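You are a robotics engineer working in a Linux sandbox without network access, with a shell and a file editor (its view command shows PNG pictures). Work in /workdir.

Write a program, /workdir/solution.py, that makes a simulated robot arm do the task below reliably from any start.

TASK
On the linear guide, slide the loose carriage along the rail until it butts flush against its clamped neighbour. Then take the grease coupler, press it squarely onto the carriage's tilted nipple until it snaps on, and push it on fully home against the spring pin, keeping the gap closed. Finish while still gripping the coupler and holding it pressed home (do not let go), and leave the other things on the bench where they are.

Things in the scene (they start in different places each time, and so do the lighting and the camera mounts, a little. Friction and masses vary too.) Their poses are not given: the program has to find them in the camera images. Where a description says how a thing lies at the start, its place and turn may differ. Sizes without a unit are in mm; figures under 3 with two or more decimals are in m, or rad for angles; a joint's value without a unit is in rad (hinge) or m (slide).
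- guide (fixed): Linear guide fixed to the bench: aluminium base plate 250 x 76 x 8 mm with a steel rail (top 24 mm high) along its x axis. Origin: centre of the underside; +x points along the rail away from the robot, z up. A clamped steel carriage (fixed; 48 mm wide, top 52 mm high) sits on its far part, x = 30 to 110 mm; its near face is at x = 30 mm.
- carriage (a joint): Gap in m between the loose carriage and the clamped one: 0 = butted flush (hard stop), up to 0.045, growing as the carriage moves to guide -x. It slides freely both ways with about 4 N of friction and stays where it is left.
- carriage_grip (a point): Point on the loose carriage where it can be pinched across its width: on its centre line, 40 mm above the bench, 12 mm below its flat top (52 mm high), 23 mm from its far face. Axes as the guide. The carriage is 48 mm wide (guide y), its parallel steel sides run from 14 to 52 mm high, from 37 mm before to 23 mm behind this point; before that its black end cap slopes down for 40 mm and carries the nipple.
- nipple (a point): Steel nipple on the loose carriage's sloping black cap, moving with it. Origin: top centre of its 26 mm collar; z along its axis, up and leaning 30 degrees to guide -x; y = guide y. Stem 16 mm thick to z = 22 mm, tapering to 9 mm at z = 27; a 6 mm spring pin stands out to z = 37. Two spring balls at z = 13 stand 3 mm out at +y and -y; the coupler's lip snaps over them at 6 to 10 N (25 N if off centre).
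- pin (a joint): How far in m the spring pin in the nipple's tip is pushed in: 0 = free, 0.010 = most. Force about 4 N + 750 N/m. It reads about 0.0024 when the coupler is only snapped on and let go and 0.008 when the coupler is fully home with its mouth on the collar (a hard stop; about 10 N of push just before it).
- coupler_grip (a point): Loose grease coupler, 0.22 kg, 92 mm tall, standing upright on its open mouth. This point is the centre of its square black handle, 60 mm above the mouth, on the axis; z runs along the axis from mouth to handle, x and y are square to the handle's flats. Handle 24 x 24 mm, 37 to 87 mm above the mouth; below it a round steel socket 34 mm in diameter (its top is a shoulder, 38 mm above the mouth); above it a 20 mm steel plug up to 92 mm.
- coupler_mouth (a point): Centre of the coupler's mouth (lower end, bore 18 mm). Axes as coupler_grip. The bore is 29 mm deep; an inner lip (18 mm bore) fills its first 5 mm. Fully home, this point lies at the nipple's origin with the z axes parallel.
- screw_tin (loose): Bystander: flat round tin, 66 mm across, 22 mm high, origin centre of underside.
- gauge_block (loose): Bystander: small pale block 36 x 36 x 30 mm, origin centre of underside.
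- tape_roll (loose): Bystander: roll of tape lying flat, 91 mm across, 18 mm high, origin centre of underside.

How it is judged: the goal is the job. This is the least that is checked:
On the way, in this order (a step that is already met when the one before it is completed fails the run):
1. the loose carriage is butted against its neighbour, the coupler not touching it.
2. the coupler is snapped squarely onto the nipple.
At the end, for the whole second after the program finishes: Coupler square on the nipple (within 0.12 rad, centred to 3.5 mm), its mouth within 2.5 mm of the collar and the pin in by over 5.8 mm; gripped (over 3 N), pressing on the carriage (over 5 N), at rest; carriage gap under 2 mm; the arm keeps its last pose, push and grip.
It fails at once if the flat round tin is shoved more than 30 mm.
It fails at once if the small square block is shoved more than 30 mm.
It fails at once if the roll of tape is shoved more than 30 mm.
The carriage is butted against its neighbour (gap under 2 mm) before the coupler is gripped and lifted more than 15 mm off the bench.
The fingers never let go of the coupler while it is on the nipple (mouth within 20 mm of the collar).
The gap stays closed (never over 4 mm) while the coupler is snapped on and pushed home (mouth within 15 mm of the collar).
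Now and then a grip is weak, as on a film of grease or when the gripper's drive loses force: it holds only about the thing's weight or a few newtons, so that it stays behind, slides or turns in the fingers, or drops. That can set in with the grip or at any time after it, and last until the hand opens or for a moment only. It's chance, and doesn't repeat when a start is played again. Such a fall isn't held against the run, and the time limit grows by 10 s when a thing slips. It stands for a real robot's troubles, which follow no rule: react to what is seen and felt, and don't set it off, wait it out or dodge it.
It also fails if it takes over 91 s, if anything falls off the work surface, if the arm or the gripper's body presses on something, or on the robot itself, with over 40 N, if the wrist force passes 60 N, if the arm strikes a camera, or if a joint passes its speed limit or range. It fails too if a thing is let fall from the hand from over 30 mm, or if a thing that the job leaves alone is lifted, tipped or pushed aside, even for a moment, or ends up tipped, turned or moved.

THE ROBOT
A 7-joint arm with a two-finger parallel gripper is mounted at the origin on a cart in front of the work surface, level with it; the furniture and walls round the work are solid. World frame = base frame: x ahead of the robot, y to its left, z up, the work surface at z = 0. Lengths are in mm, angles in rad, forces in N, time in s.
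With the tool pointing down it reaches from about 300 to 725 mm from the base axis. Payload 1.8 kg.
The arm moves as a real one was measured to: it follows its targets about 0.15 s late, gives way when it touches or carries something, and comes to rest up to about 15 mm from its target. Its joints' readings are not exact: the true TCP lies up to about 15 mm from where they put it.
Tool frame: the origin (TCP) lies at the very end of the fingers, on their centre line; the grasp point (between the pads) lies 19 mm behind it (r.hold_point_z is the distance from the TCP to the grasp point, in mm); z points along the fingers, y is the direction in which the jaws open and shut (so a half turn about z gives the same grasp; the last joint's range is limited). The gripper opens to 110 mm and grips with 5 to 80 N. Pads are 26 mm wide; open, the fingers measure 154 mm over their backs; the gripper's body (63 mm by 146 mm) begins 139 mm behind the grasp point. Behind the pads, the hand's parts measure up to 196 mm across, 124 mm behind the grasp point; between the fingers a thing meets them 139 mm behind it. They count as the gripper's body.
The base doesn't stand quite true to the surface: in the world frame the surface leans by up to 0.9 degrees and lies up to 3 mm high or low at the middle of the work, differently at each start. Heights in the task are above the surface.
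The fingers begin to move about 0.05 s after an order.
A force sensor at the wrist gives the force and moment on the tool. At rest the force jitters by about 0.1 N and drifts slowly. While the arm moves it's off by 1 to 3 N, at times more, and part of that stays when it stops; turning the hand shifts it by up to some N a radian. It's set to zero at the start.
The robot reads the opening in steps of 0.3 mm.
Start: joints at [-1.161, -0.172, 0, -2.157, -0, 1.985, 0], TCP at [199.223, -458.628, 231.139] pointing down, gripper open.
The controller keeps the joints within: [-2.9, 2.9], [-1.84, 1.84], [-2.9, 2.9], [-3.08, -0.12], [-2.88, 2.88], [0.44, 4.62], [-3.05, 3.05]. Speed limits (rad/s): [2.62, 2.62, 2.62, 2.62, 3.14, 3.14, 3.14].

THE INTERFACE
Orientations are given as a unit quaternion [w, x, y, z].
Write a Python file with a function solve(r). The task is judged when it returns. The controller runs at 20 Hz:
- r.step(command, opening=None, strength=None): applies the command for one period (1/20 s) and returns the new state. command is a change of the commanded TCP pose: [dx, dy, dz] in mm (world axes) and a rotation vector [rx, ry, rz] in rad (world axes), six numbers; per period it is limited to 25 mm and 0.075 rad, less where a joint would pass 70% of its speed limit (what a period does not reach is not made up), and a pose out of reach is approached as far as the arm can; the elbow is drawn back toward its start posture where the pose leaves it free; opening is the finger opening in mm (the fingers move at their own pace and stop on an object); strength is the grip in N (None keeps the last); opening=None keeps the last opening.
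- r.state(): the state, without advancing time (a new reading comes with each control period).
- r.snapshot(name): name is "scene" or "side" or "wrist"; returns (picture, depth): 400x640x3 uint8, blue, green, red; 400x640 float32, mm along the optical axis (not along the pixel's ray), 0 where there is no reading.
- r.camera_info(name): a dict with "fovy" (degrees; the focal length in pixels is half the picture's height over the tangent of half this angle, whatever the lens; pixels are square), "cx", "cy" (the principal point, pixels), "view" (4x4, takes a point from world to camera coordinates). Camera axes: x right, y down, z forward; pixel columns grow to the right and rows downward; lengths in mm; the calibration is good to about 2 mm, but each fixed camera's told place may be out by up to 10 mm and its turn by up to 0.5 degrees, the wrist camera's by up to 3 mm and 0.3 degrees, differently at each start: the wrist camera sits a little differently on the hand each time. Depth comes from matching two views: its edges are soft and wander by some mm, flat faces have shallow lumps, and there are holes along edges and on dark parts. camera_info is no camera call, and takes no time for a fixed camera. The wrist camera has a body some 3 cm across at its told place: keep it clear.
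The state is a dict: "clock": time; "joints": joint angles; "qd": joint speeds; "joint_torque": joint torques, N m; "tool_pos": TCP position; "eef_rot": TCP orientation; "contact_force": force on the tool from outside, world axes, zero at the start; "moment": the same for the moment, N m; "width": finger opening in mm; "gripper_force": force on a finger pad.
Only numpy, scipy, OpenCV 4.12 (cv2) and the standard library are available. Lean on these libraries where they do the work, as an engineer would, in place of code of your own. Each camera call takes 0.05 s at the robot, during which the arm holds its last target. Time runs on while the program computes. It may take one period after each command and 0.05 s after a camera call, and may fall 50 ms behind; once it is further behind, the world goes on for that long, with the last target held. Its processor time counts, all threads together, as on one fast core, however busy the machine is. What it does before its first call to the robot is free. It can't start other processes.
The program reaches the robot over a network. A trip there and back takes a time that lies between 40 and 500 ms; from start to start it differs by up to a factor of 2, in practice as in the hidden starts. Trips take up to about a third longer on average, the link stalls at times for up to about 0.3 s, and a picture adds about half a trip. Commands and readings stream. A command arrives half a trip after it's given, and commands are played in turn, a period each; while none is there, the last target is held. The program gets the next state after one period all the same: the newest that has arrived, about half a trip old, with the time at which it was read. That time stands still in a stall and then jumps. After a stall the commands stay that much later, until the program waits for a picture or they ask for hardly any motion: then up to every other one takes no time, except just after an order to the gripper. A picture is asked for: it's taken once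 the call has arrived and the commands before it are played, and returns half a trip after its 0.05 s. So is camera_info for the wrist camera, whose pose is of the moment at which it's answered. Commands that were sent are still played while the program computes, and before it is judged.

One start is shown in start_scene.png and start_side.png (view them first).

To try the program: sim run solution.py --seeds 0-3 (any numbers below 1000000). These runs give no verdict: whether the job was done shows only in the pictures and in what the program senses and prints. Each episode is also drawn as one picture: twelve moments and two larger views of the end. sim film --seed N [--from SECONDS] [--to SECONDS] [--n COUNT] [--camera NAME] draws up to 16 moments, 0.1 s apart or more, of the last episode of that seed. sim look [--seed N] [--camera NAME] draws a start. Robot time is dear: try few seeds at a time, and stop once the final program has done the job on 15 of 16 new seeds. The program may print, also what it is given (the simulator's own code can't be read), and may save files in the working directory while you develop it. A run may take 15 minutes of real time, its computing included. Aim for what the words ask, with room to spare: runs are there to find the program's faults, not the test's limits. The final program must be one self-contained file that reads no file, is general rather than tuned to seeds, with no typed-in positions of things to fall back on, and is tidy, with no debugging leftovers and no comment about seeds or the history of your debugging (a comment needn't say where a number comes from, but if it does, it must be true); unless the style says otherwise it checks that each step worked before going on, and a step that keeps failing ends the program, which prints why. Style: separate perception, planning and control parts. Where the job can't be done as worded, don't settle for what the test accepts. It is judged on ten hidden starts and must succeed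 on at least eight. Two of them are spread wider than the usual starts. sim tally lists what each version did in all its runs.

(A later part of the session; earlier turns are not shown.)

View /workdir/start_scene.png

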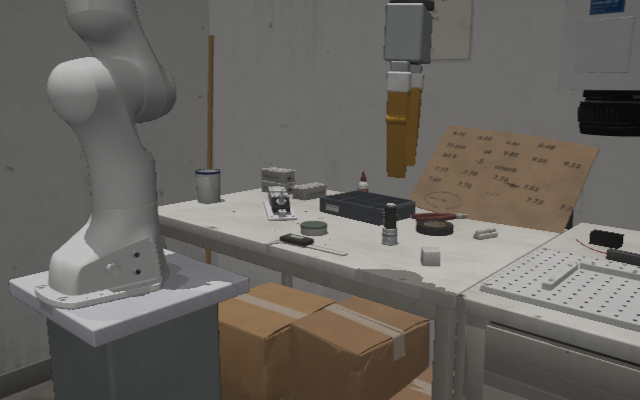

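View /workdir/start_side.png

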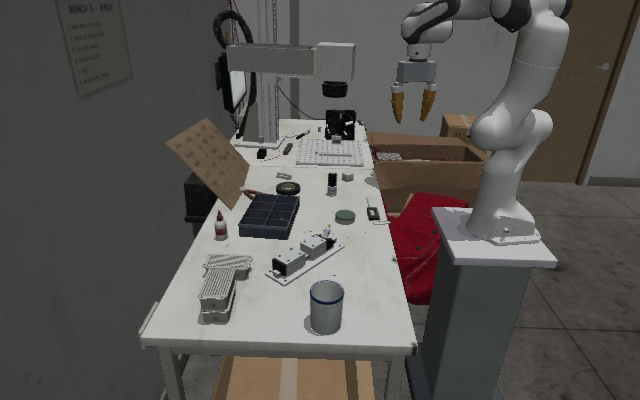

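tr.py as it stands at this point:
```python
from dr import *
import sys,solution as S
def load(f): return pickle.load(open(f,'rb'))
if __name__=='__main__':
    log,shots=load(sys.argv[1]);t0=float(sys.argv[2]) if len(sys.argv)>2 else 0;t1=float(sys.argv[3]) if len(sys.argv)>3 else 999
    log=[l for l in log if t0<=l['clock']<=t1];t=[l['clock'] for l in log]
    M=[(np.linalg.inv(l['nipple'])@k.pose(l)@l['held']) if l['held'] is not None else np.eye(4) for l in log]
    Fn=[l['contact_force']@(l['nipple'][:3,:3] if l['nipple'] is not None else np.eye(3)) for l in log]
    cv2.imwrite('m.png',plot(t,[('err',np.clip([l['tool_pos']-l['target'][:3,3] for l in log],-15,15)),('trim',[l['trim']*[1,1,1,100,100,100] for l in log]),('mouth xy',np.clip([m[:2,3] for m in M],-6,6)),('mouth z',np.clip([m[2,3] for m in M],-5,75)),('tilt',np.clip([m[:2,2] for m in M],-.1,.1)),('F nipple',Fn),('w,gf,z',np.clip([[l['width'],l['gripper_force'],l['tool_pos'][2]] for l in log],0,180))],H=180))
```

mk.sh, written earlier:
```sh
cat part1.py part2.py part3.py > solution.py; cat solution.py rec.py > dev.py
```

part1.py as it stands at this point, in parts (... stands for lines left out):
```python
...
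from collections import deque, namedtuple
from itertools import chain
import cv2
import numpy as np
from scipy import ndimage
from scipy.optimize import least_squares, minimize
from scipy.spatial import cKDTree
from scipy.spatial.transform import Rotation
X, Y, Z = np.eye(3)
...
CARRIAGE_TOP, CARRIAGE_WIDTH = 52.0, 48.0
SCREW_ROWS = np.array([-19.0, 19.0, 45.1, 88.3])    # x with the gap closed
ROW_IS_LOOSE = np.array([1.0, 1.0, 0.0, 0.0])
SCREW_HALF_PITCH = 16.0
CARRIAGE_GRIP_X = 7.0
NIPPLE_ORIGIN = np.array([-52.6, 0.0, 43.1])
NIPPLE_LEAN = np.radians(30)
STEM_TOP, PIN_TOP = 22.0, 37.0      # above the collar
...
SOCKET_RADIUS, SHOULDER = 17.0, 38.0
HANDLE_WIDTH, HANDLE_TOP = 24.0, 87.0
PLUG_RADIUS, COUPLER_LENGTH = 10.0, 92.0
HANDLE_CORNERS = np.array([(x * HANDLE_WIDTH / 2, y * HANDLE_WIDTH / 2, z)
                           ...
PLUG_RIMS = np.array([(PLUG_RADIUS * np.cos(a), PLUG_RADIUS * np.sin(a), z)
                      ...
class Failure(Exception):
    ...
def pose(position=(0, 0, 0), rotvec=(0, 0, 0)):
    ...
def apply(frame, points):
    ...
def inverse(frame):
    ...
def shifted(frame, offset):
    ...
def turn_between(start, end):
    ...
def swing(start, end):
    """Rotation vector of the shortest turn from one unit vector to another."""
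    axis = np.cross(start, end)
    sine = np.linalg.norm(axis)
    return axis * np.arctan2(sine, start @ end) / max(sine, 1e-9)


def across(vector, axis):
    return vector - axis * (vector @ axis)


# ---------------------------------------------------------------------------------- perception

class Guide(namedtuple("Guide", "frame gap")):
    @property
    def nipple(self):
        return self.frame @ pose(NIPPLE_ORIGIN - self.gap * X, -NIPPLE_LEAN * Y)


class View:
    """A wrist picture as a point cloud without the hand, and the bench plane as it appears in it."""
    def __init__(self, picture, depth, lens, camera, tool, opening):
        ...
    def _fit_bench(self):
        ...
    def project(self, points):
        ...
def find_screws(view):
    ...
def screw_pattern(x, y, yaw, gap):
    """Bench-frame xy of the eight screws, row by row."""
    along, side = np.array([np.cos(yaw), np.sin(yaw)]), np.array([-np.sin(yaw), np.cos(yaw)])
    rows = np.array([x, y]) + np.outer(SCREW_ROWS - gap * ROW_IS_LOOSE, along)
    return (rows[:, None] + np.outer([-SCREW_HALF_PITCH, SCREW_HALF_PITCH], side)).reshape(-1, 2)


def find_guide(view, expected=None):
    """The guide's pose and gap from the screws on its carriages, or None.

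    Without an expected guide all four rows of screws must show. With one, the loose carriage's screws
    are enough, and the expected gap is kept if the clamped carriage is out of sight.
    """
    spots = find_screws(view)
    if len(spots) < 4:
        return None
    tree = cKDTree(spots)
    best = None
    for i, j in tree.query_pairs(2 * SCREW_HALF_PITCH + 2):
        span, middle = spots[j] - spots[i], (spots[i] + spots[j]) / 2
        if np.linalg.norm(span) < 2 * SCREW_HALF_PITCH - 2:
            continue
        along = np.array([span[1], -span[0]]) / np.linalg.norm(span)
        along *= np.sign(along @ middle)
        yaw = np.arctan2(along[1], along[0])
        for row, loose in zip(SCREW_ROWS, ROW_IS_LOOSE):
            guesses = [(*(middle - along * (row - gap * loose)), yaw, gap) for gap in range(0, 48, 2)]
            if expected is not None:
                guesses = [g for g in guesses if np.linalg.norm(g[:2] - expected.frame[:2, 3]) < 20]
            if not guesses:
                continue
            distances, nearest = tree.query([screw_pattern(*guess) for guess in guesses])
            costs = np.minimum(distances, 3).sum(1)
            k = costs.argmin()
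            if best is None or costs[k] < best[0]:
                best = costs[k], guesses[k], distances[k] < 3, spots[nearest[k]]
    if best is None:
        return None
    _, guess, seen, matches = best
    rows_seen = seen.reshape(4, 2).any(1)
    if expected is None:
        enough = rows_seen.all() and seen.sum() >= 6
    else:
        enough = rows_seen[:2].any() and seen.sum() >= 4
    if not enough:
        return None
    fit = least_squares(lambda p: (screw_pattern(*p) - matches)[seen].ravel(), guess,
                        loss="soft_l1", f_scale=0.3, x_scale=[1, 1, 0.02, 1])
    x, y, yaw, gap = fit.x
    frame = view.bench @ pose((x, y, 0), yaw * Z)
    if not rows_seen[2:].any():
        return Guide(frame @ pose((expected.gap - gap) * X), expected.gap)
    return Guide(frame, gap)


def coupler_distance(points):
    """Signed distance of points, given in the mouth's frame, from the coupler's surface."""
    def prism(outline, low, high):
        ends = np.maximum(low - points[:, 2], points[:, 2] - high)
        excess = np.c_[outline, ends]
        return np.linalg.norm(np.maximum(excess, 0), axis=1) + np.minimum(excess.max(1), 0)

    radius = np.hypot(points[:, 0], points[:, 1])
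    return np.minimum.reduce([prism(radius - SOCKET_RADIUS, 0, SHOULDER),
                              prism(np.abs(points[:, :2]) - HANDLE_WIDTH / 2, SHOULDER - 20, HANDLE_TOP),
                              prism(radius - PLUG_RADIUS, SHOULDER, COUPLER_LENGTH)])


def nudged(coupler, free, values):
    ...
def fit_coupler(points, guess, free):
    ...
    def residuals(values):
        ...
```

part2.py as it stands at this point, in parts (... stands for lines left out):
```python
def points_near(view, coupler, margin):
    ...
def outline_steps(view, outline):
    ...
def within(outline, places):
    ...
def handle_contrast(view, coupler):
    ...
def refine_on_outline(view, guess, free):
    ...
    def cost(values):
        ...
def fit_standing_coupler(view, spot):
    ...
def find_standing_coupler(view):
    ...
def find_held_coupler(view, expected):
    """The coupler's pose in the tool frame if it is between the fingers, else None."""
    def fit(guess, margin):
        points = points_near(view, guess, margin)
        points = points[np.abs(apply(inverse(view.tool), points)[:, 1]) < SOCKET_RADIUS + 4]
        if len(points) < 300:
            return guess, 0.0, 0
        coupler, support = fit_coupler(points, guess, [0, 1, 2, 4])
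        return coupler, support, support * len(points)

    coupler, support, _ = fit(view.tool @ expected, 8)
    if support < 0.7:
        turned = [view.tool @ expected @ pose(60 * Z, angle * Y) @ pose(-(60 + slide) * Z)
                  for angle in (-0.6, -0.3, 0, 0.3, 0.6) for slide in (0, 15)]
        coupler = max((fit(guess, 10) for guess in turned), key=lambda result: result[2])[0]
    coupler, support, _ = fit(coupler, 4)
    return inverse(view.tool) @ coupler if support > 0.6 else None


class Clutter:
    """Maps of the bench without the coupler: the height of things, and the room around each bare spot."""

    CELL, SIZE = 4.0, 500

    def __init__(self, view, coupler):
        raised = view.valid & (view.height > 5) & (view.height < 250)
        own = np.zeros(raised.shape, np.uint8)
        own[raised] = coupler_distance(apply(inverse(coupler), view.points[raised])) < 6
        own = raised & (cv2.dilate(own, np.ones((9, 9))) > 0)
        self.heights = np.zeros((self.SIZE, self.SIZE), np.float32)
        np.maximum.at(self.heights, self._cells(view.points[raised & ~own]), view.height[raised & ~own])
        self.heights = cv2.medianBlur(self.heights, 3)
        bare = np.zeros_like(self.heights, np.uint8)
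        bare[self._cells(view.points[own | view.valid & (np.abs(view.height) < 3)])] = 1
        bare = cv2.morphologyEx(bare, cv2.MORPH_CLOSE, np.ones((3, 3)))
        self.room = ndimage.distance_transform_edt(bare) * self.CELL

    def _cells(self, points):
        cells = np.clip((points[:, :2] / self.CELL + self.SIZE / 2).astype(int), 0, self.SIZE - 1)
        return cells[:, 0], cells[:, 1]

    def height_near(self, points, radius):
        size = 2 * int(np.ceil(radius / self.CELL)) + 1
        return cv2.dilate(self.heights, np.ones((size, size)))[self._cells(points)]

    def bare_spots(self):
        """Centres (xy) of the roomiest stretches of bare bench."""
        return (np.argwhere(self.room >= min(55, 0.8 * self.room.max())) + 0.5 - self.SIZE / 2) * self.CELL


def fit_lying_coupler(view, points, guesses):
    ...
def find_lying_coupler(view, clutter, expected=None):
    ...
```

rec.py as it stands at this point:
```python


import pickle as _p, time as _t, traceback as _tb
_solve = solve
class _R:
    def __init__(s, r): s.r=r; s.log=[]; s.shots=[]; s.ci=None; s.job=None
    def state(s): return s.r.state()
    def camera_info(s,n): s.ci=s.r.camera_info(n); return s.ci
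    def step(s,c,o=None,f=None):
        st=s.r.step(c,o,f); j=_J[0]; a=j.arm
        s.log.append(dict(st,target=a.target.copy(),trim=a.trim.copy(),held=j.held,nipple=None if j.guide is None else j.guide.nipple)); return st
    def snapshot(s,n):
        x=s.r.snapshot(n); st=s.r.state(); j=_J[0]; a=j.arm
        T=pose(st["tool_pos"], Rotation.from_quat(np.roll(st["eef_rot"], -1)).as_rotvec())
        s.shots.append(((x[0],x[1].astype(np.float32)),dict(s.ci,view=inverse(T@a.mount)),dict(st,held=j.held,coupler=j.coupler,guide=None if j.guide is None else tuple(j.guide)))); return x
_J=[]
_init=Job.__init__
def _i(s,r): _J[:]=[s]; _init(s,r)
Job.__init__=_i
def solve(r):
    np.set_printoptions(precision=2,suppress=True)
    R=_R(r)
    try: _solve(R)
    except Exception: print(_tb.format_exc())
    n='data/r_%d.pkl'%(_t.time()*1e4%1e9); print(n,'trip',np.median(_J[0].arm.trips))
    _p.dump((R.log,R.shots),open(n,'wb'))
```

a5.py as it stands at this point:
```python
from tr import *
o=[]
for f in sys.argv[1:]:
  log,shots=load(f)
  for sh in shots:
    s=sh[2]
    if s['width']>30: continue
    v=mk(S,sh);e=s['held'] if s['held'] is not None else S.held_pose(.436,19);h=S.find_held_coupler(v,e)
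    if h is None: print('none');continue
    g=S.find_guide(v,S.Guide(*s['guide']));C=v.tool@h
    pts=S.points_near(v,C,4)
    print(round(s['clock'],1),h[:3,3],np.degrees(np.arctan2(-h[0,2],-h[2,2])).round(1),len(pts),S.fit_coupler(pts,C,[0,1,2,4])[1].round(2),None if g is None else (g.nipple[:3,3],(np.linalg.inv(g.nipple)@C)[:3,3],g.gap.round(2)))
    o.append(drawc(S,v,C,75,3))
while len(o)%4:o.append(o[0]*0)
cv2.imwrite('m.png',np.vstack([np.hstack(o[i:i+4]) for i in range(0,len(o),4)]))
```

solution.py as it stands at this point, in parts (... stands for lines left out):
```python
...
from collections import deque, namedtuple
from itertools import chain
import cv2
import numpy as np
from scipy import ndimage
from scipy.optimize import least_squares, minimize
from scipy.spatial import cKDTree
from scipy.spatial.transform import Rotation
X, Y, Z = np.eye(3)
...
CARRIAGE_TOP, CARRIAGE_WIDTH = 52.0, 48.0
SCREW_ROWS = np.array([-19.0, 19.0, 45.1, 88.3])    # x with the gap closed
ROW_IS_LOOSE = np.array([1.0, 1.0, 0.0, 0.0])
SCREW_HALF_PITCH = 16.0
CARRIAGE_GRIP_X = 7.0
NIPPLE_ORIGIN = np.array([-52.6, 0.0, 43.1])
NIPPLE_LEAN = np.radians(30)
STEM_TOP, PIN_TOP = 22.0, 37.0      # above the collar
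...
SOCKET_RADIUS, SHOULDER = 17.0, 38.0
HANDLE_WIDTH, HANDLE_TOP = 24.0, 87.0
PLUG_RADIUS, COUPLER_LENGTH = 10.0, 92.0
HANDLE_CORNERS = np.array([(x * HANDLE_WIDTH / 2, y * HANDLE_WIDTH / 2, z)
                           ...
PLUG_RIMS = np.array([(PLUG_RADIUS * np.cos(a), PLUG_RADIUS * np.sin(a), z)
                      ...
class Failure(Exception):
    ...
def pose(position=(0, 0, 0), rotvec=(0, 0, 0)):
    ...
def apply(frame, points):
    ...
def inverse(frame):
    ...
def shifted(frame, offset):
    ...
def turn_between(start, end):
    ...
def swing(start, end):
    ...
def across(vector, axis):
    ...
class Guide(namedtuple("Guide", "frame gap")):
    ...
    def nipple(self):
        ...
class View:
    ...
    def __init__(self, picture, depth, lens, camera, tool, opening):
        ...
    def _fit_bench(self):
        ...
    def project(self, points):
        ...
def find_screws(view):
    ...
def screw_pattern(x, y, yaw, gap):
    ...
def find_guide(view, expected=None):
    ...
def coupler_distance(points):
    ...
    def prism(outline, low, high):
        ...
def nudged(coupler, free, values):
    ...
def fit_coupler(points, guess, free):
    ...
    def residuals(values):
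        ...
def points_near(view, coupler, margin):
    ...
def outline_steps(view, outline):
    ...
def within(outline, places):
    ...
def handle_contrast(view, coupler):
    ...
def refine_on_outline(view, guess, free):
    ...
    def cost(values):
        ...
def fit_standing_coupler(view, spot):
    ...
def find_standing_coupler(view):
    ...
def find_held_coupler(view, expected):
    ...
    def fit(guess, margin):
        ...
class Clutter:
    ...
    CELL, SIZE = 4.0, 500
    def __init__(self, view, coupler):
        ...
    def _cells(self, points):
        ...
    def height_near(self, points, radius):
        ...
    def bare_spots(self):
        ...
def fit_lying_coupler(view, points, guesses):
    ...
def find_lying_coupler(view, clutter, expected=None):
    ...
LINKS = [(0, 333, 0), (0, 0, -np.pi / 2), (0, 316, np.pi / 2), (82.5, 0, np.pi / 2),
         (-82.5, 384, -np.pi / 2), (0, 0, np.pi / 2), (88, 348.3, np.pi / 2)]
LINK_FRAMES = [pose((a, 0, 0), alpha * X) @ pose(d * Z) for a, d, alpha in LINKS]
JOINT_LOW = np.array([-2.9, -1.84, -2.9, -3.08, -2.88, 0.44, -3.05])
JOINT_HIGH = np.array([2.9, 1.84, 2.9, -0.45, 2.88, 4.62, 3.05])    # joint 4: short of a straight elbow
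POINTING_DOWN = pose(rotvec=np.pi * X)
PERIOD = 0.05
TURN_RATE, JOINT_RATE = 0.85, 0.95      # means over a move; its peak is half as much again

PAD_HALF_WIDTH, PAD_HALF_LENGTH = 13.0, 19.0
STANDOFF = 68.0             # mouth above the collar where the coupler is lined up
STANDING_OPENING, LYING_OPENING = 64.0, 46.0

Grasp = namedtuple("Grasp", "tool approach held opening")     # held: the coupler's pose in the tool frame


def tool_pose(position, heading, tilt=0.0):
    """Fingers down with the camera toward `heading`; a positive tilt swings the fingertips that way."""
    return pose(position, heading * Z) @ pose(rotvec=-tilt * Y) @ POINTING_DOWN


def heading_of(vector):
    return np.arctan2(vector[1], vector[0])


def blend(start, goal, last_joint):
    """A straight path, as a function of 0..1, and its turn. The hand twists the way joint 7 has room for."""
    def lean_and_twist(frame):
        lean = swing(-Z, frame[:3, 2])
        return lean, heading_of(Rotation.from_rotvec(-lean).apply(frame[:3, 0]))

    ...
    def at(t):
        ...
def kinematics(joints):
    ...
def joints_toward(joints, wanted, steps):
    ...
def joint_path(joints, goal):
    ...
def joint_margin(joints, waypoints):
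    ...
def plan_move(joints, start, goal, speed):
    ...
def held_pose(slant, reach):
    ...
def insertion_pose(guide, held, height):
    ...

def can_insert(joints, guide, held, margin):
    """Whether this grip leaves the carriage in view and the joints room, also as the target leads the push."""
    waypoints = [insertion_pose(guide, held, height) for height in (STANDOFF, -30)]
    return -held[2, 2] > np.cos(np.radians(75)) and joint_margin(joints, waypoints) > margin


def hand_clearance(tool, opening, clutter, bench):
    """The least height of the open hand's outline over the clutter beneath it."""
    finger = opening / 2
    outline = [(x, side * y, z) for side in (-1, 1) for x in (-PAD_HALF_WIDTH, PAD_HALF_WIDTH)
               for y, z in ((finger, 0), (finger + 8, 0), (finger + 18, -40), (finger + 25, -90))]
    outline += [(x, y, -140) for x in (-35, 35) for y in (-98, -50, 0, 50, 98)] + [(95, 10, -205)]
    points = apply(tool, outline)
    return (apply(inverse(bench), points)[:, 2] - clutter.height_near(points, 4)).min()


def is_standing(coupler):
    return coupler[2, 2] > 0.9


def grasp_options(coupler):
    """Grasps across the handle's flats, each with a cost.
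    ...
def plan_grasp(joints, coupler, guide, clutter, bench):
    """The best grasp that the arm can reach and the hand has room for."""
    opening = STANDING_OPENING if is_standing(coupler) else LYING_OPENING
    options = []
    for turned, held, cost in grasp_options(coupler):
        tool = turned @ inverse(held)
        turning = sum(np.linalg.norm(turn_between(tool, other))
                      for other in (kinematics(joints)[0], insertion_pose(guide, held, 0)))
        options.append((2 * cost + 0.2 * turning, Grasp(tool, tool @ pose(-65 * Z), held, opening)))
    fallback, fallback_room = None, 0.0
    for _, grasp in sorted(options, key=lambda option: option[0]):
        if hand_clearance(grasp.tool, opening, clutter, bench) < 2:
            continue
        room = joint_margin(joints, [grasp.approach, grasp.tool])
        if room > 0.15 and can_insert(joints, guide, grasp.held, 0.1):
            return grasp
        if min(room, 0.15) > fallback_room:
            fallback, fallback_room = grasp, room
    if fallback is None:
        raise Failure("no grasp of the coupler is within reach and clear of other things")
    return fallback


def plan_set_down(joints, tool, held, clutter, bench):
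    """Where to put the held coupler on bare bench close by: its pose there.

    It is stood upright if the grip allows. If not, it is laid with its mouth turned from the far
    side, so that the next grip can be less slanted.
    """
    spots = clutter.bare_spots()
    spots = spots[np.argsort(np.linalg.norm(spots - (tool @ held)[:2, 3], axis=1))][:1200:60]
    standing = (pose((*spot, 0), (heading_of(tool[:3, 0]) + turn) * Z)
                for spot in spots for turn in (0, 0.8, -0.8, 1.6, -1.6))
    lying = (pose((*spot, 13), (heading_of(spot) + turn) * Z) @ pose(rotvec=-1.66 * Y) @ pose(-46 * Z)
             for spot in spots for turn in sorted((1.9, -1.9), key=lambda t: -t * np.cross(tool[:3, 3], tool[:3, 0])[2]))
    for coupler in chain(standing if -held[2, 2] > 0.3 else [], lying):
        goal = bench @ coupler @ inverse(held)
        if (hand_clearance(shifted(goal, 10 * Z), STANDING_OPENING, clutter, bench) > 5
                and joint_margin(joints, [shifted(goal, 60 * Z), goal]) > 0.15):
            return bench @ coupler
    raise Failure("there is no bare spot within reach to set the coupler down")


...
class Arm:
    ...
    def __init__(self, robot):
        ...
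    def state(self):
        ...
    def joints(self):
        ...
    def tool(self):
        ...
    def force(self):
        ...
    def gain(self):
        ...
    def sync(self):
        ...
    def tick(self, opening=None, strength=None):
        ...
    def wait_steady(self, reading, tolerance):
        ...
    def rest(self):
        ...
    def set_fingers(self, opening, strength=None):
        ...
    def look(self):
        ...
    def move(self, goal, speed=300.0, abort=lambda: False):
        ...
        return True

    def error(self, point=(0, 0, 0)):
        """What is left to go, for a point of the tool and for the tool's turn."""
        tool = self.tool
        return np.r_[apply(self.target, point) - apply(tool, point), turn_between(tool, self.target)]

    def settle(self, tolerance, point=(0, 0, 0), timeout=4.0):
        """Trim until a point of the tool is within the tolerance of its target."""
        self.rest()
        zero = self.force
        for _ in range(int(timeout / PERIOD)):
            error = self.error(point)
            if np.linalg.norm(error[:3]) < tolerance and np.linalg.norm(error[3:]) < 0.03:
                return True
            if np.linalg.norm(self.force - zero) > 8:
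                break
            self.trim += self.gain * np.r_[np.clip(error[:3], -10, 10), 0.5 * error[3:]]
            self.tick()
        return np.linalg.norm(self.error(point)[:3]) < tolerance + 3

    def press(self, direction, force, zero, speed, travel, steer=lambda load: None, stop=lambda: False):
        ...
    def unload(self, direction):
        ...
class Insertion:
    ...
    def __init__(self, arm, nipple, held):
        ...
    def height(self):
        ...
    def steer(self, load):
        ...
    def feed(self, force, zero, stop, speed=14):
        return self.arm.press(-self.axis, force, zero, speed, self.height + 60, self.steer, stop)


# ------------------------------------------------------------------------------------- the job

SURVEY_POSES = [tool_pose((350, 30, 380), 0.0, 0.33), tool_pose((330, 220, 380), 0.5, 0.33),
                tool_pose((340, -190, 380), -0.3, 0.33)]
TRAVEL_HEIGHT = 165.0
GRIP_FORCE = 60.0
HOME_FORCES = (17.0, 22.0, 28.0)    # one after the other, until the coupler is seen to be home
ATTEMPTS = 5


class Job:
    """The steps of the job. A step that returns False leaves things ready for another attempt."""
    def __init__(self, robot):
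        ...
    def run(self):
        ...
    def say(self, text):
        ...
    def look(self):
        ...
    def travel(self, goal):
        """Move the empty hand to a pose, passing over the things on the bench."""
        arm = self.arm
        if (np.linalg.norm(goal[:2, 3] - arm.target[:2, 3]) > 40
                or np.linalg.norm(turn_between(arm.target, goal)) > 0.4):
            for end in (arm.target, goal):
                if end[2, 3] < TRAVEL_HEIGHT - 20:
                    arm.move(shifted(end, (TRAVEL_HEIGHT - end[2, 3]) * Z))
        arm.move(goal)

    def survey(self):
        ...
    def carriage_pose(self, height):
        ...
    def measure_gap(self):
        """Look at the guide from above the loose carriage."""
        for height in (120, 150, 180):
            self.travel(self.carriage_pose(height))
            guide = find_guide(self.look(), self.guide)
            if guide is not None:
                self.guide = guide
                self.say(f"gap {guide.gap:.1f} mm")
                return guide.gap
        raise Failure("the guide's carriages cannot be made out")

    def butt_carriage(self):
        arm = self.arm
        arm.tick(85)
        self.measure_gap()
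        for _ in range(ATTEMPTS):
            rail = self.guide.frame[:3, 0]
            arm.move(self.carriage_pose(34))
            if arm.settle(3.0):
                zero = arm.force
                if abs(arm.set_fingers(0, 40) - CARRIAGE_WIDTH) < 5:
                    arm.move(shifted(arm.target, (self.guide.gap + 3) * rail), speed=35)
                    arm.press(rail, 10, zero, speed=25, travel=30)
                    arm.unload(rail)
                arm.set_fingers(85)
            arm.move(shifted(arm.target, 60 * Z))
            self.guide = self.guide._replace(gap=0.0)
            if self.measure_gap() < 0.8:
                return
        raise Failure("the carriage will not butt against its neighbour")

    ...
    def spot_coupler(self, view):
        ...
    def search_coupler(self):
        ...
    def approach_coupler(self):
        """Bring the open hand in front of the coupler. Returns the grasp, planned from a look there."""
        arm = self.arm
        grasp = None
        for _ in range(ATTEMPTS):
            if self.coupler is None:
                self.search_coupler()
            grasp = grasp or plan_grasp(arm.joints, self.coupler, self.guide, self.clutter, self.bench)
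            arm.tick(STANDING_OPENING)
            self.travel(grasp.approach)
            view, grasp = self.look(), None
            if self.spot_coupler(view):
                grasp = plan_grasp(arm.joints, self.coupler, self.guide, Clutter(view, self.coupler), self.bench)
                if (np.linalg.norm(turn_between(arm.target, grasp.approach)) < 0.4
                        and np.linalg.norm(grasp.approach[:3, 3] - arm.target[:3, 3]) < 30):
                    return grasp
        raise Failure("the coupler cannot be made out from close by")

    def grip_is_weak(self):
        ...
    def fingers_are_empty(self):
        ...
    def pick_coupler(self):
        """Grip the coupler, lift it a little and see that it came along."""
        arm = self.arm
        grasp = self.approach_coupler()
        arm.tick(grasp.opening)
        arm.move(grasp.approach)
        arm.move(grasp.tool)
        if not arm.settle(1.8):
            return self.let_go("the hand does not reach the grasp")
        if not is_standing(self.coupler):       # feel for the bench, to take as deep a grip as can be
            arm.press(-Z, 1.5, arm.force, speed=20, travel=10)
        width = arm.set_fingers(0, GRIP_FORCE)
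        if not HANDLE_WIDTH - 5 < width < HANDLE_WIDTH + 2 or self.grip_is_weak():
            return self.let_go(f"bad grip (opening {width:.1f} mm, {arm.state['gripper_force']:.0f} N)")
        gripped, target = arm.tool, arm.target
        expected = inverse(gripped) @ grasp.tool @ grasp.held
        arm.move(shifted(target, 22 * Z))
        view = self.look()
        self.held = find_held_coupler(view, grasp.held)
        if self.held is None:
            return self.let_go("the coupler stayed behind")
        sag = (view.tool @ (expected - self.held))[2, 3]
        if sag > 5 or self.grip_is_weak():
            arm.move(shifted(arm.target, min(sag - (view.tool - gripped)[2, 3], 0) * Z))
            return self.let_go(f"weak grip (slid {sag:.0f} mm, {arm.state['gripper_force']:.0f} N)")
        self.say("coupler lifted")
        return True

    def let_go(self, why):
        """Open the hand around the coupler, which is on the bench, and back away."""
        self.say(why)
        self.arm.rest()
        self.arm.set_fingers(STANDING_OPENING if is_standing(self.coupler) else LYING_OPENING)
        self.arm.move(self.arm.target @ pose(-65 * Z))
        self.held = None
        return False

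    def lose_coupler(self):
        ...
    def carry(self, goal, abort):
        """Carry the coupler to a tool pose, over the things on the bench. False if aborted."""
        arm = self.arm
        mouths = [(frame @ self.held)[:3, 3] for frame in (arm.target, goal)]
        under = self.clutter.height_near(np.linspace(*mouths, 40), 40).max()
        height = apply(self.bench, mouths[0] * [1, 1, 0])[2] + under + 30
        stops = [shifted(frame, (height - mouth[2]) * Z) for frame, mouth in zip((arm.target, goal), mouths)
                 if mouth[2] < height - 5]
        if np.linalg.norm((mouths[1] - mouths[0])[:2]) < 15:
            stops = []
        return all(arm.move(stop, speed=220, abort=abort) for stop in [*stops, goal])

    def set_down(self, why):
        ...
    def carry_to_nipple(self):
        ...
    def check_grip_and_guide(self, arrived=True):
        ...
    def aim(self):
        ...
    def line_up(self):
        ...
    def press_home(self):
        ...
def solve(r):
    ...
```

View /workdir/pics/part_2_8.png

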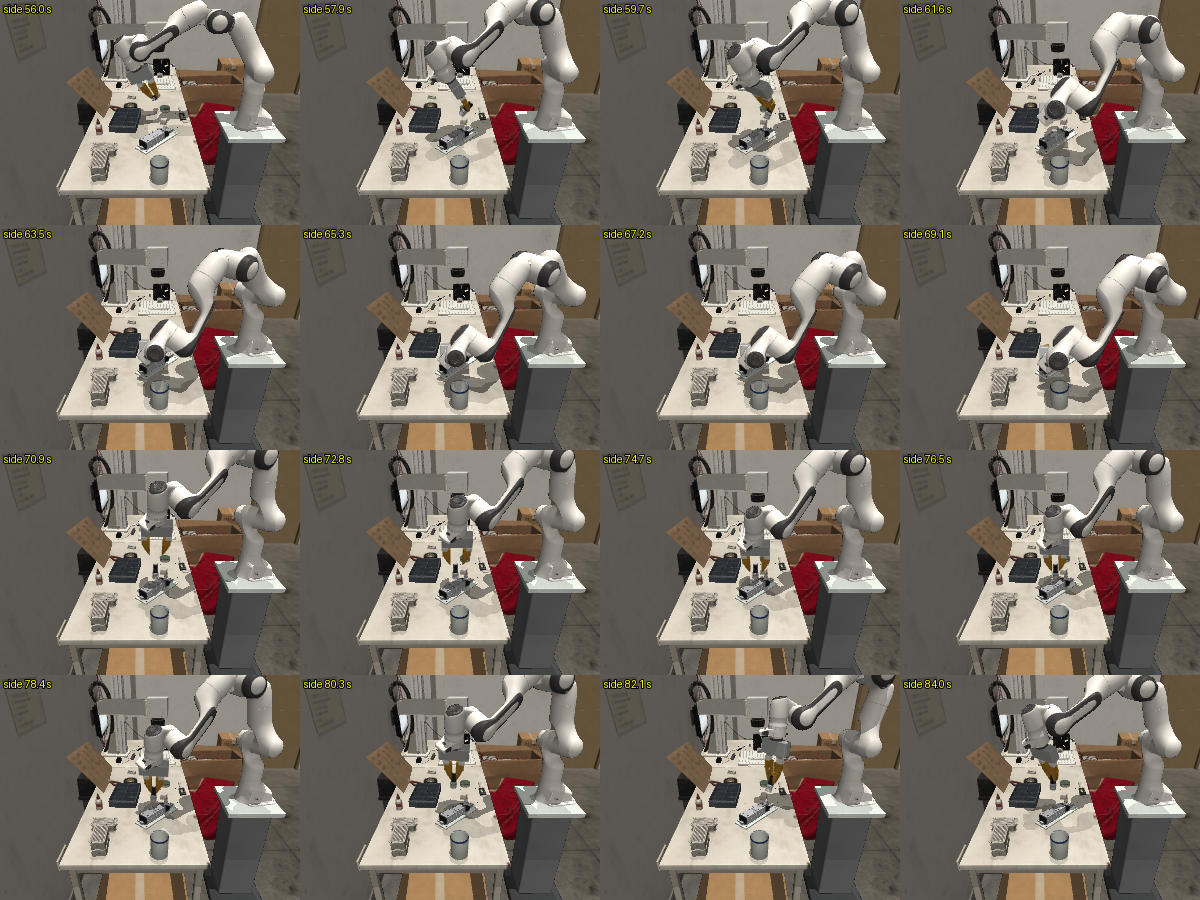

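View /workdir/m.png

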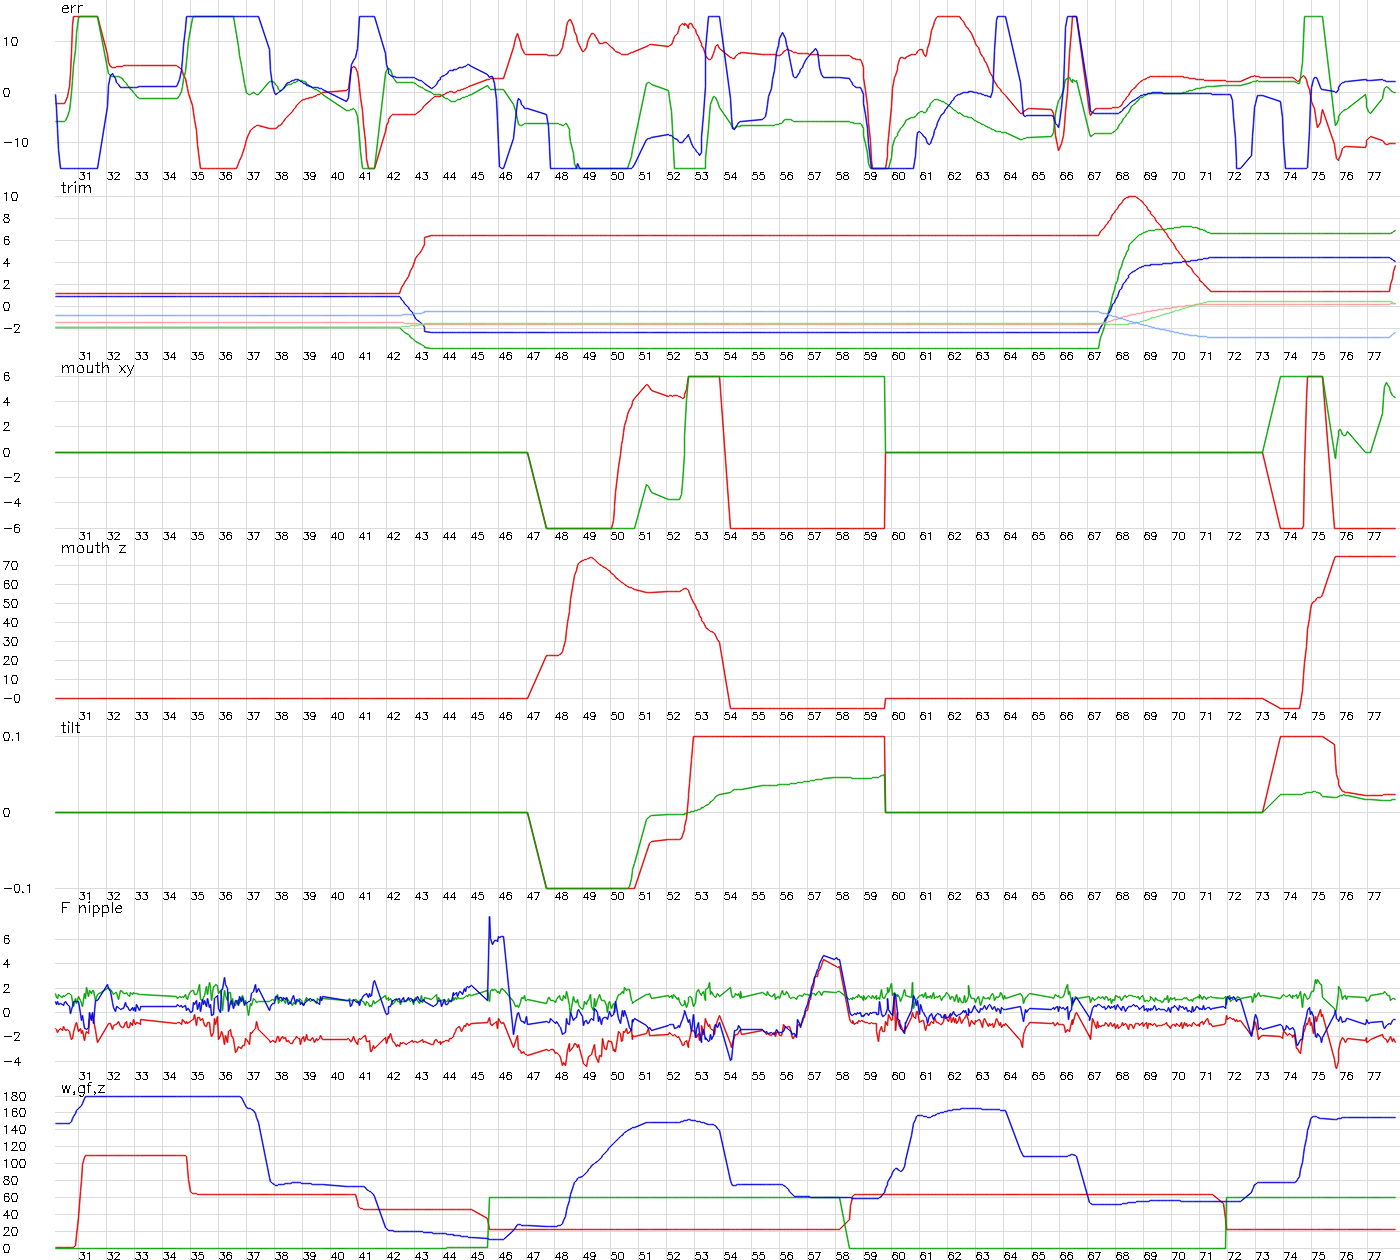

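```bash
cd /workdir; python3 - <<'E'
s=open('part1.py').read()
a=s.index("def find_guide");b=s.index("def coupler_distance")
s=s[:a]+'''def guide_guesses(spots, tree):
    """Every (x, y, yaw, gap) under which two of the spots are a row of screws."""
    for i, j in tree.query_pairs(2 * SCREW_HALF_PITCH + 2):
        span, middle = spots[j] - spots[i], (spots[i] + spots[j]) / 2
        if np.linalg.norm(span) > 2 * SCREW_HALF_PITCH - 2:
            along = np.array([span[1], -span[0]]) / np.linalg.norm(span)
            along *= np.sign(along @ middle)
            for row, loose in zip(SCREW_ROWS, ROW_IS_LOOSE):
                for gap in range(0, 48, 2):
                    yield (*(middle - along * (row - gap * loose)), heading_of(along), gap)


def find_guide(view, expected=None):
    """The guide's pose and gap from the screws on its carriages, or None.

    Without an expected guide all four rows of screws must show. With one, a whole row of the loose
    carriage is enough, and the expected turn and gap fill in what the picture leaves open.
    """
    spots = find_screws(view)
    if len(spots) < 2:
        return None
    tree = cKDTree(spots)
    guesses = np.reshape(list(guide_guesses(spots, tree)), (-1, 4))
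    prior, trust = np.zeros(4), np.zeros(4)
    if expected is not None:
        prior = np.r_[expected.frame[:2, 3], heading_of(expected.frame[:3, 0]), expected.gap]
        trust = np.array([0, 0, 15, 0.02])
        guesses = guesses[(np.linalg.norm(guesses[:, :2] - prior[:2], axis=1) < 22)
                          & (np.abs(guesses[:, 2] - prior[2]) < 0.12)]
    if len(guesses) == 0:
        return None
    distances, nearest = tree.query([screw_pattern(*guess) for guess in guesses])
    best = (np.minimum(distances, 3).sum(1) + trust[3] * np.abs(guesses[:, 3] - prior[3])).argmin()
    seen, matches = distances[best] < 3, spots[nearest[best]]
    rows = seen.reshape(4, 2)
    if expected is None:
        enough = rows.any(1).all() and seen.sum() >= 6
    else:
        enough = rows[:2].all(1).any() or rows[:2].any() and seen.sum() >= 4
    if not enough:
        return None
    x, y, yaw, gap = least_squares(
        lambda p: np.r_[(screw_pattern(*p) - matches)[seen].ravel(), trust * (p - prior)],
        guesses[best], loss="soft_l1", f_scale=0.3, x_scale=[1, 1, 0.02, 1]).x
    return Guide(view.bench @ pose((x, y, 0), yaw * Z), gap, rows[2:].any())


'''+s[b:]
s=s.replace('''class Guide(namedtuple("Guide", "frame gap")):
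''','''class Guide(namedtuple("Guide", "frame gap gap_seen")):
    """`gap_seen` is False if the clamped carriage was out of sight."""

''')
s=s.replace("def across(vector, axis):","def heading_of(vector):\n    return np.arctan2(vector[1], vector[0])\n\n\ndef across(vector, axis):")
open('part1.py','w').write(s)

s=open('part2.py').read()
s=s.replace("def __init__(self, view, coupler):\n","def __init__(self, view, coupler, earlier=None):\n        \"\"\"The heights of an earlier map stand in where the view is hidden.\"\"\"\n")
s=s.replace("""        bare = np.zeros_like(self.heights, np.uint8)
        bare[self._cells(view.points[own | view.valid & (np.abs(view.height) < 3)])] = 1
        bare = cv2.morphologyEx(bare, cv2.MORPH_CLOSE, np.ones((3, 3)))
        self.room = ndimage.distance_transform_edt(bare) * self.CELL
""","""        if earlier is not None:
            self.heights = np.where(self._footprint(view.points[view.valid]), self.heights, earlier.heights)
        self.bare = self._footprint(view.points[own | view.valid & (np.abs(view.height) < 3)])
""")
s=s.replace("""    def height_near(self""","""    def _footprint(self, points):
        covered = np.zeros((self.SIZE, self.SIZE), np.uint8)
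        covered[self._cells(points)] = 1
        return cv2.morphologyEx(covered, cv2.MORPH_CLOSE, np.ones((3, 3))) > 0

    def height_near(self""")
s=s.replace("""        return (np.argwhere(self.room >= min(55, 0.8 * self.room.max()))""","""        room = ndimage.distance_transform_edt(self.bare) * self.CELL
        return (np.argwhere(room >= min(55, 0.8 * room.max()))""")
s=s.replace("the height of things, and the room around each bare spot.","the height of things, and where it is bare.")
open('part2.py','w').write(s)

s=open('part3.py').read()
s=s.replace('''def heading_of(vector):
    return np.arctan2(vector[1], vector[0])


''','')
a=s.index("def hand_clearance");b=s.index("def is_standing")
s=s[:a]+'''def backed_off(tool):
    return tool @ pose(-65 * Z)


def overhead(tool):
    """The pose raised, if need be, to where the hand passes over the things on the bench."""
    return shifted(tool, max(TRAVEL_HEIGHT - tool[2, 3], 0) * Z)


def hand_clearance(tool, opening, clutter, bench):
    """The least height of the open hand and its camera over the clutter, as they come in to a pose."""
    fingers = [(x, side * (opening / 2 + thickness * (6 + 0.25 * back)), -back)
               for side in (-1, 1) for x in (-PAD_HALF_WIDTH, 0, PAD_HALF_WIDTH)
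               for thickness in (0, 0.5, 1) for back in range(0, 140, 10)]
    body = [(x, y, z) for x in (-35, 0, 35) for y in np.linspace(-98, 98, 9) for z in (-140, -180, -220)]
    camera = [(100, y, z) for y in (-15, 10, 35) for z in (-200, -240)]
    points = apply(tool, fingers + body + camera)
    return (apply(inverse(bench), points)[:, 2] - clutter.height_near(points, 4)).min()


'''+s[b:]
s=s.replace("Grasp(tool, tool @ pose(-65 * Z), held","Grasp(tool, backed_off(tool), held").replace("self.arm.move(self.arm.target @ pose(-65 * Z))","self.arm.move(backed_off(self.arm.target))")
s=s.replace("joint_margin(joints, [grasp.approach, grasp.tool])","joint_margin(joints, [overhead(grasp.approach), grasp.approach, grasp.tool])")
s=s.replace("joint_margin(joints, [shifted(goal, 60 * Z), goal]) > 0.15","joint_margin(joints, [overhead(goal), goal, overhead(backed_off(goal))]) > 0.3")
s=s.replace("STANDING_OPENING, clutter, bench) > 5","STANDING_OPENING, clutter, bench) > 5")
s=s.replace("TRAVEL_HEIGHT = 165.0\n","").replace("STANDING_OPENING, LYING_OPENING =","TRAVEL_HEIGHT = 155.0\nSTANDING_OPENING, LYING_OPENING =")
s=s.replace("""            for end in (arm.target, goal):
                if end[2, 3] < TRAVEL_HEIGHT - 20:
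                    arm.move(shifted(end, (TRAVEL_HEIGHT - end[2, 3]) * Z))
""","""            arm.relax_trim()
            for end in (arm.target, goal):
                if end[2, 3] < TRAVEL_HEIGHT - 10:
                    arm.move(overhead(end))
""")
s=s.replace('''    def settle(self, tolerance, point=(0, 0, 0), timeout=4.0):''','''    def relax_trim(self):
        """Drop the part of the trim that joint friction explains: it does not hold for another direction."""
        limit = np.repeat([6, 0.025], 3)
        self.trim -= np.clip(self.trim, -limit, limit)

    def reach(self, goal, speed, tolerance):
        """Move from rest and settle. False if the hand meets something or stays off its target."""
        zero = self.force
        return (self.move(goal, speed, abort=lambda: np.linalg.norm(self.force - zero) > 9)
                and self.settle(tolerance) and np.linalg.norm(self.force - zero) < 9)

    def settle(self, tolerance, point=(0, 0, 0), timeout=3.5):''')
s=s.replace("""            arm.move(self.carriage_pose(34))
            if arm.settle(3.0):
""","""            if arm.reach(self.carriage_pose(34), 110, 3.0):
""")
s=s.replace("""        arm.move(grasp.tool)
        if not arm.settle(1.8):
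""","""        if not arm.reach(grasp.tool, 100 if is_standing(self.coupler) else 45, 2.0):
""")
s=s.replace("""            return self.let_go("the hand does not reach the grasp")
""","""            arm.move(grasp.approach)
            self.say("the hand does not reach the grasp")
            return False
""")
s=s.replace("""                grasp = plan_grasp(arm.joints, self.coupler, self.guide, Clutter(view, self.coupler), self.bench)
""","""                clutter = Clutter(view, self.coupler, self.clutter)
                grasp = plan_grasp(arm.joints, self.coupler, self.guide, clutter, self.bench)
""")
s=s.replace("""        under = self.clutter.height_near(np.linspace(*mouths, 40), 40).max()
        height = apply(self.bench, mouths[0] * [1, 1, 0])[2] + under + 30
""","""        way = np.linspace(*mouths, 40)
        height = (apply(self.bench, way * [1, 1, 0])[:, 2] + self.clutter.height_near(way, 40)).max() + 30
        pin = apply(self.guide.nipple, PIN_TOP * Z)
        if np.linalg.norm((way - pin)[:, :2], axis=1).min() < 60:
            height = max(height, pin[2] + 30)
""")
s=s.replace("""        return all(arm.move(stop, speed=220""","""        arm.relax_trim()
        return all(arm.move(stop, speed=220""")
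s=s.replace("""            if guide is not None:
                self.guide = guide
                self.say(f"gap""","""            if guide is not None and guide.gap_seen:
                self.guide = guide
                self.say(f"gap""")
s=s.replace("""            arm.move(shifted(arm.target, 60 * Z))
            self.guide = self.guide._replace(gap=0.0)
""","""                self.guide = self.guide._replace(gap=0.0)
            arm.move(shifted(arm.target, (120 - 34) * Z))
""")
open('part3.py','w').write(s)
E
sh mk.sh; python3 - <<'E'
from tr import *
import time
for f in ['data/r_227765815.pkl','data/r_227943216.pkl','data/r_225955470.pkl','data/r_223539032.pkl']:
    log,shots=load(f)
    for sh in shots:
        s=sh[2];v=mk(S,sh);e=None if s['guide'] is None else S.Guide(*s['guide'],True);t=time.time();g=S.find_guide(v,e)
        print(round(s['clock'],1),None if g is None else (g.nipple[:3,3],round(S.heading_of(g.frame[:3,0]),3),round(g.gap,2),g.gap_seen),round(time.time()-t,2))
    print()
E
```

```text
4.0 (array([493.098, 229.966,  57.294]), np.float64(0.614), np.float64(39.48), np.True_) 0.02
7.4 (array([488.998, 241.067,  54.599]), np.float64(0.621), np.float64(39.5), np.True_) 0.01
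17.7 (array([519.383, 266.854,  55.364]), np.float64(0.619), np.float64(-0.19), np.True_) 0.01
22.1 None 0.0
28.2 None 0.0
31.1 None 0.0
34.5 (array([526.92 , 258.977,  61.156]), np.float64(0.616), np.float64(-0.09), np.True_) 0.01
40.4 None 0.0
47.8 None 0.0
53.0 (array([524.132, 261.06 ,  54.437]), np.float64(0.618), np.float64(-0.09), np.False_) 0.01
56.9 None 0.0
70.6 None 0.01

4.0 (array([460.108,  90.407,  55.134]), np.float64(0.556), np.float64(22.03), np.True_) 0.02
7.3 (array([460.044,  99.599,  52.629]), np.float64(0.563), np.float64(22.12), np.True_) 0.01
17.0 (array([478.613, 113.421,  53.193]), np.float64(0.563), np.float64(-0.33), np.True_) 0.01
20.7 None 0.0
26.6 None 0.0
30.1 (array([479.909, 108.411,  54.185]), np.float64(0.561), np.float64(-0.33), np.True_) 0.01
33.9 (array([481.553, 103.533,  57.004]), np.float64(0.553), np.float64(-0.38), np.True_) 0.01
40.3 (array([477.3  , 102.833,  45.689]), np.float64(0.563), np.float64(-0.03), np.True_) 0.01
47.6 (array([477.178, 106.507,  47.735]), np.float64(0.562), np.float64(-0.38), np.False_) 0.01
52.0 (array([482.095, 107.55 ,  52.327]), np.float64(0.562), np.float64(-0.38), np.False_) 0.01
55.4 (array([478.264, 109.999,  53.186]), np.float64(0.572), np.float64(-0.38), np.False_) 0.01
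65.5 (array([478.732, 110.861,  53.998]), np.float64(0.563), np.float64(-0.22), np.True_) 0.01
73.8 (array([478.44 , 111.033,  53.787]), np.float64(0.567), np.float64(-0.04), np.True_) 0.01
76.8 (array([480.119, 108.882,  54.435]), np.float64(0.561), np.float64(-0.31), np.True_) 0.01
82.2 (array([479.512, 109.895,  54.081]), np.float64(0.562), np.float64(-0.31), np.True_) 0.01
89.9 (array([478.89 , 111.683,  53.565]), np.float64(0.565), np.float64(-0.28), np.True_) 0.01

3.8 (array([439.323,  97.123,  48.616]), np.float64(0.775), np.float64(33.09), np.True_) 0.02
7.5 (array([437.909, 104.665,  47.669]), np.float64(0.782), np.float64(33.11), np.True_) 0.01
18.6 (array([460.398, 130.068,  47.572]), np.float64(0.781), np.float64(0.1), np.True_) 0.01
23.1 (array([462.613, 127.151,  40.53 ]), np.float64(0.779), np.float64(0.19), np.True_) 0.01
29.8 (array([461.983, 128.543,  41.279]), np.float64(0.78), np.float64(0.06), np.True_) 0.01
33.3 (array([464.413, 125.427,  45.885]), np.float64(0.781), np.float64(0.09), np.True_) 0.01
36.9 (array([466.822, 119.798,  51.203]), np.float64(0.772), np.float64(0.1), np.True_) 0.01
43.2 (array([458.608, 134.521,  44.174]), np.float64(0.781), np.float64(0.33), np.True_) 0.01
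51.2 (array([456.785, 135.08 ,  44.588]), np.float64(0.785), np.float64(0.1), np.False_) 0.01
56.4 (array([465.287, 125.172,  46.568]), np.float64(0.783), np.float64(0.1), np.False_) 0.01

3.9 (array([487.877, 132.882,  46.195]), np.float64(0.698), np.float64(17.77), np.True_) 0.02
7.5 (array([483.763, 141.792,  45.339]), np.float64(0.704), np.float64(17.89), np.True_) 0.01
18.0 (array([496.286, 154.816,  45.841]), np.float64(0.702), np.float64(0.12), np.True_) 0.01
21.8 None 0.0
27.9 None 0.0
31.2 (array([499.514, 150.401,  46.88 ]), np.float64(0.703), np.float64(0.29), np.True_) 0.01
36.7 (array([498.816, 151.758,  46.735]), np.float64(0.705), np.float64(0.24), np.True_) 0.01
44.4 (array([497.845, 153.181,  46.549]), np.float64(0.706), np.float64(0.25), np.True_) 0.01
```

```bash
cd /workdir; sed -i 's/except Exception: print/except BaseException: print/' rec.py; sed -i "s/S.Guide(\*s\['guide'\])/S.Guide(*s['guide'][:2],True)/" a5.py; sh mk.sh; cat dev.py inj.py > dev2.py; sim run dev2.py --seeds 6-9 | tee out.txt | grep -v picture
```

```text
seed 6: ran (35.48 s, 0.87 s of it while the program computed)
  peaks (forces smoothed over 0.04 s; joint_speed as a share of its limit): {'wrist_N': 12.95, 'joint_speed': 0.52}
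  printed:
      7.3 s  gap 39.6 mm
     17.4 s  gap -0.2 mm
     27.2 s  coupler lifted
    inject
     30.0 s  the coupler fell from the fingers
    stopped: no grasp of the coupler is within reach and clear of other things
    data/r_229502371.pkl trip 0.3500000000000014
seed 7: ran (84.38 s, 2.01 s of it while the program computed)
  peaks (forces smoothed over 0.04 s; joint_speed as a share of its limit): {'wrist_N': 20.99, 'joint_speed': 0.45}
  printed:
      7.2 s  gap 22.2 mm
     16.8 s  gap -0.5 mm
     25.5 s  coupler lifted
    inject
     28.9 s  the coupler fell from the fingers
     44.5 s  coupler lifted
     44.5 s  this grip does not reach the nipple
     50.2 s  coupler set down
     63.3 s  coupler lifted
     82.8 s  mouth -2.3 mm above the collar, 0.7 mm off centre, tilt 0.008, push 23 N, grip 60 N, gap -0.1 mm
     82.8 s  the coupler is home
    data/r_229986212.pkl trip 0.35829999999999984
seed 8: ran (87.36 s, 1.97 s of it while the program computed)
  peaks (forces smoothed over 0.04 s; joint_speed as a share of its limit): {'wrist_N': 20.34, 'joint_speed': 0.48}
  printed:
      7.1 s  gap 37.0 mm
     18.1 s  gap 0.1 mm
     28.5 s  coupler lifted
    inject
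     31.6 s  the coupler fell from the fingers
     46.6 s  bad grip (opening 28.0 mm, 60 N)
     64.4 s  coupler lifted
     85.8 s  mouth -1.6 mm above the collar, 0.9 mm off centre, tilt 0.011, push 22 N, grip 60 N, gap 0.1 mm
     85.8 s  the coupler is home
    data/r_230021453.pkl trip 0.4666999999999959
seed 9: ran (82.38 s, 2.19 s of it while the program computed)
  peaks (forces smoothed over 0.04 s; joint_speed as a share of its limit): {'wrist_N': 17.56, 'joint_speed': 0.53}
  printed:
      7.5 s  gap 33.1 mm
     18.3 s  gap -0.0 mm
     27.8 s  coupler lifted
    inject
     31.4 s  the coupler fell from the fingers
     58.6 s  coupler lifted
     80.8 s  mouth -1.8 mm above the collar, 1.1 mm off centre, tilt 0.017, push 20 N, grip 60 N, gap 1.0 mm
     80.8 s  the coupler is home
    data/r_229961246.pkl trip 0.5
4 run
```

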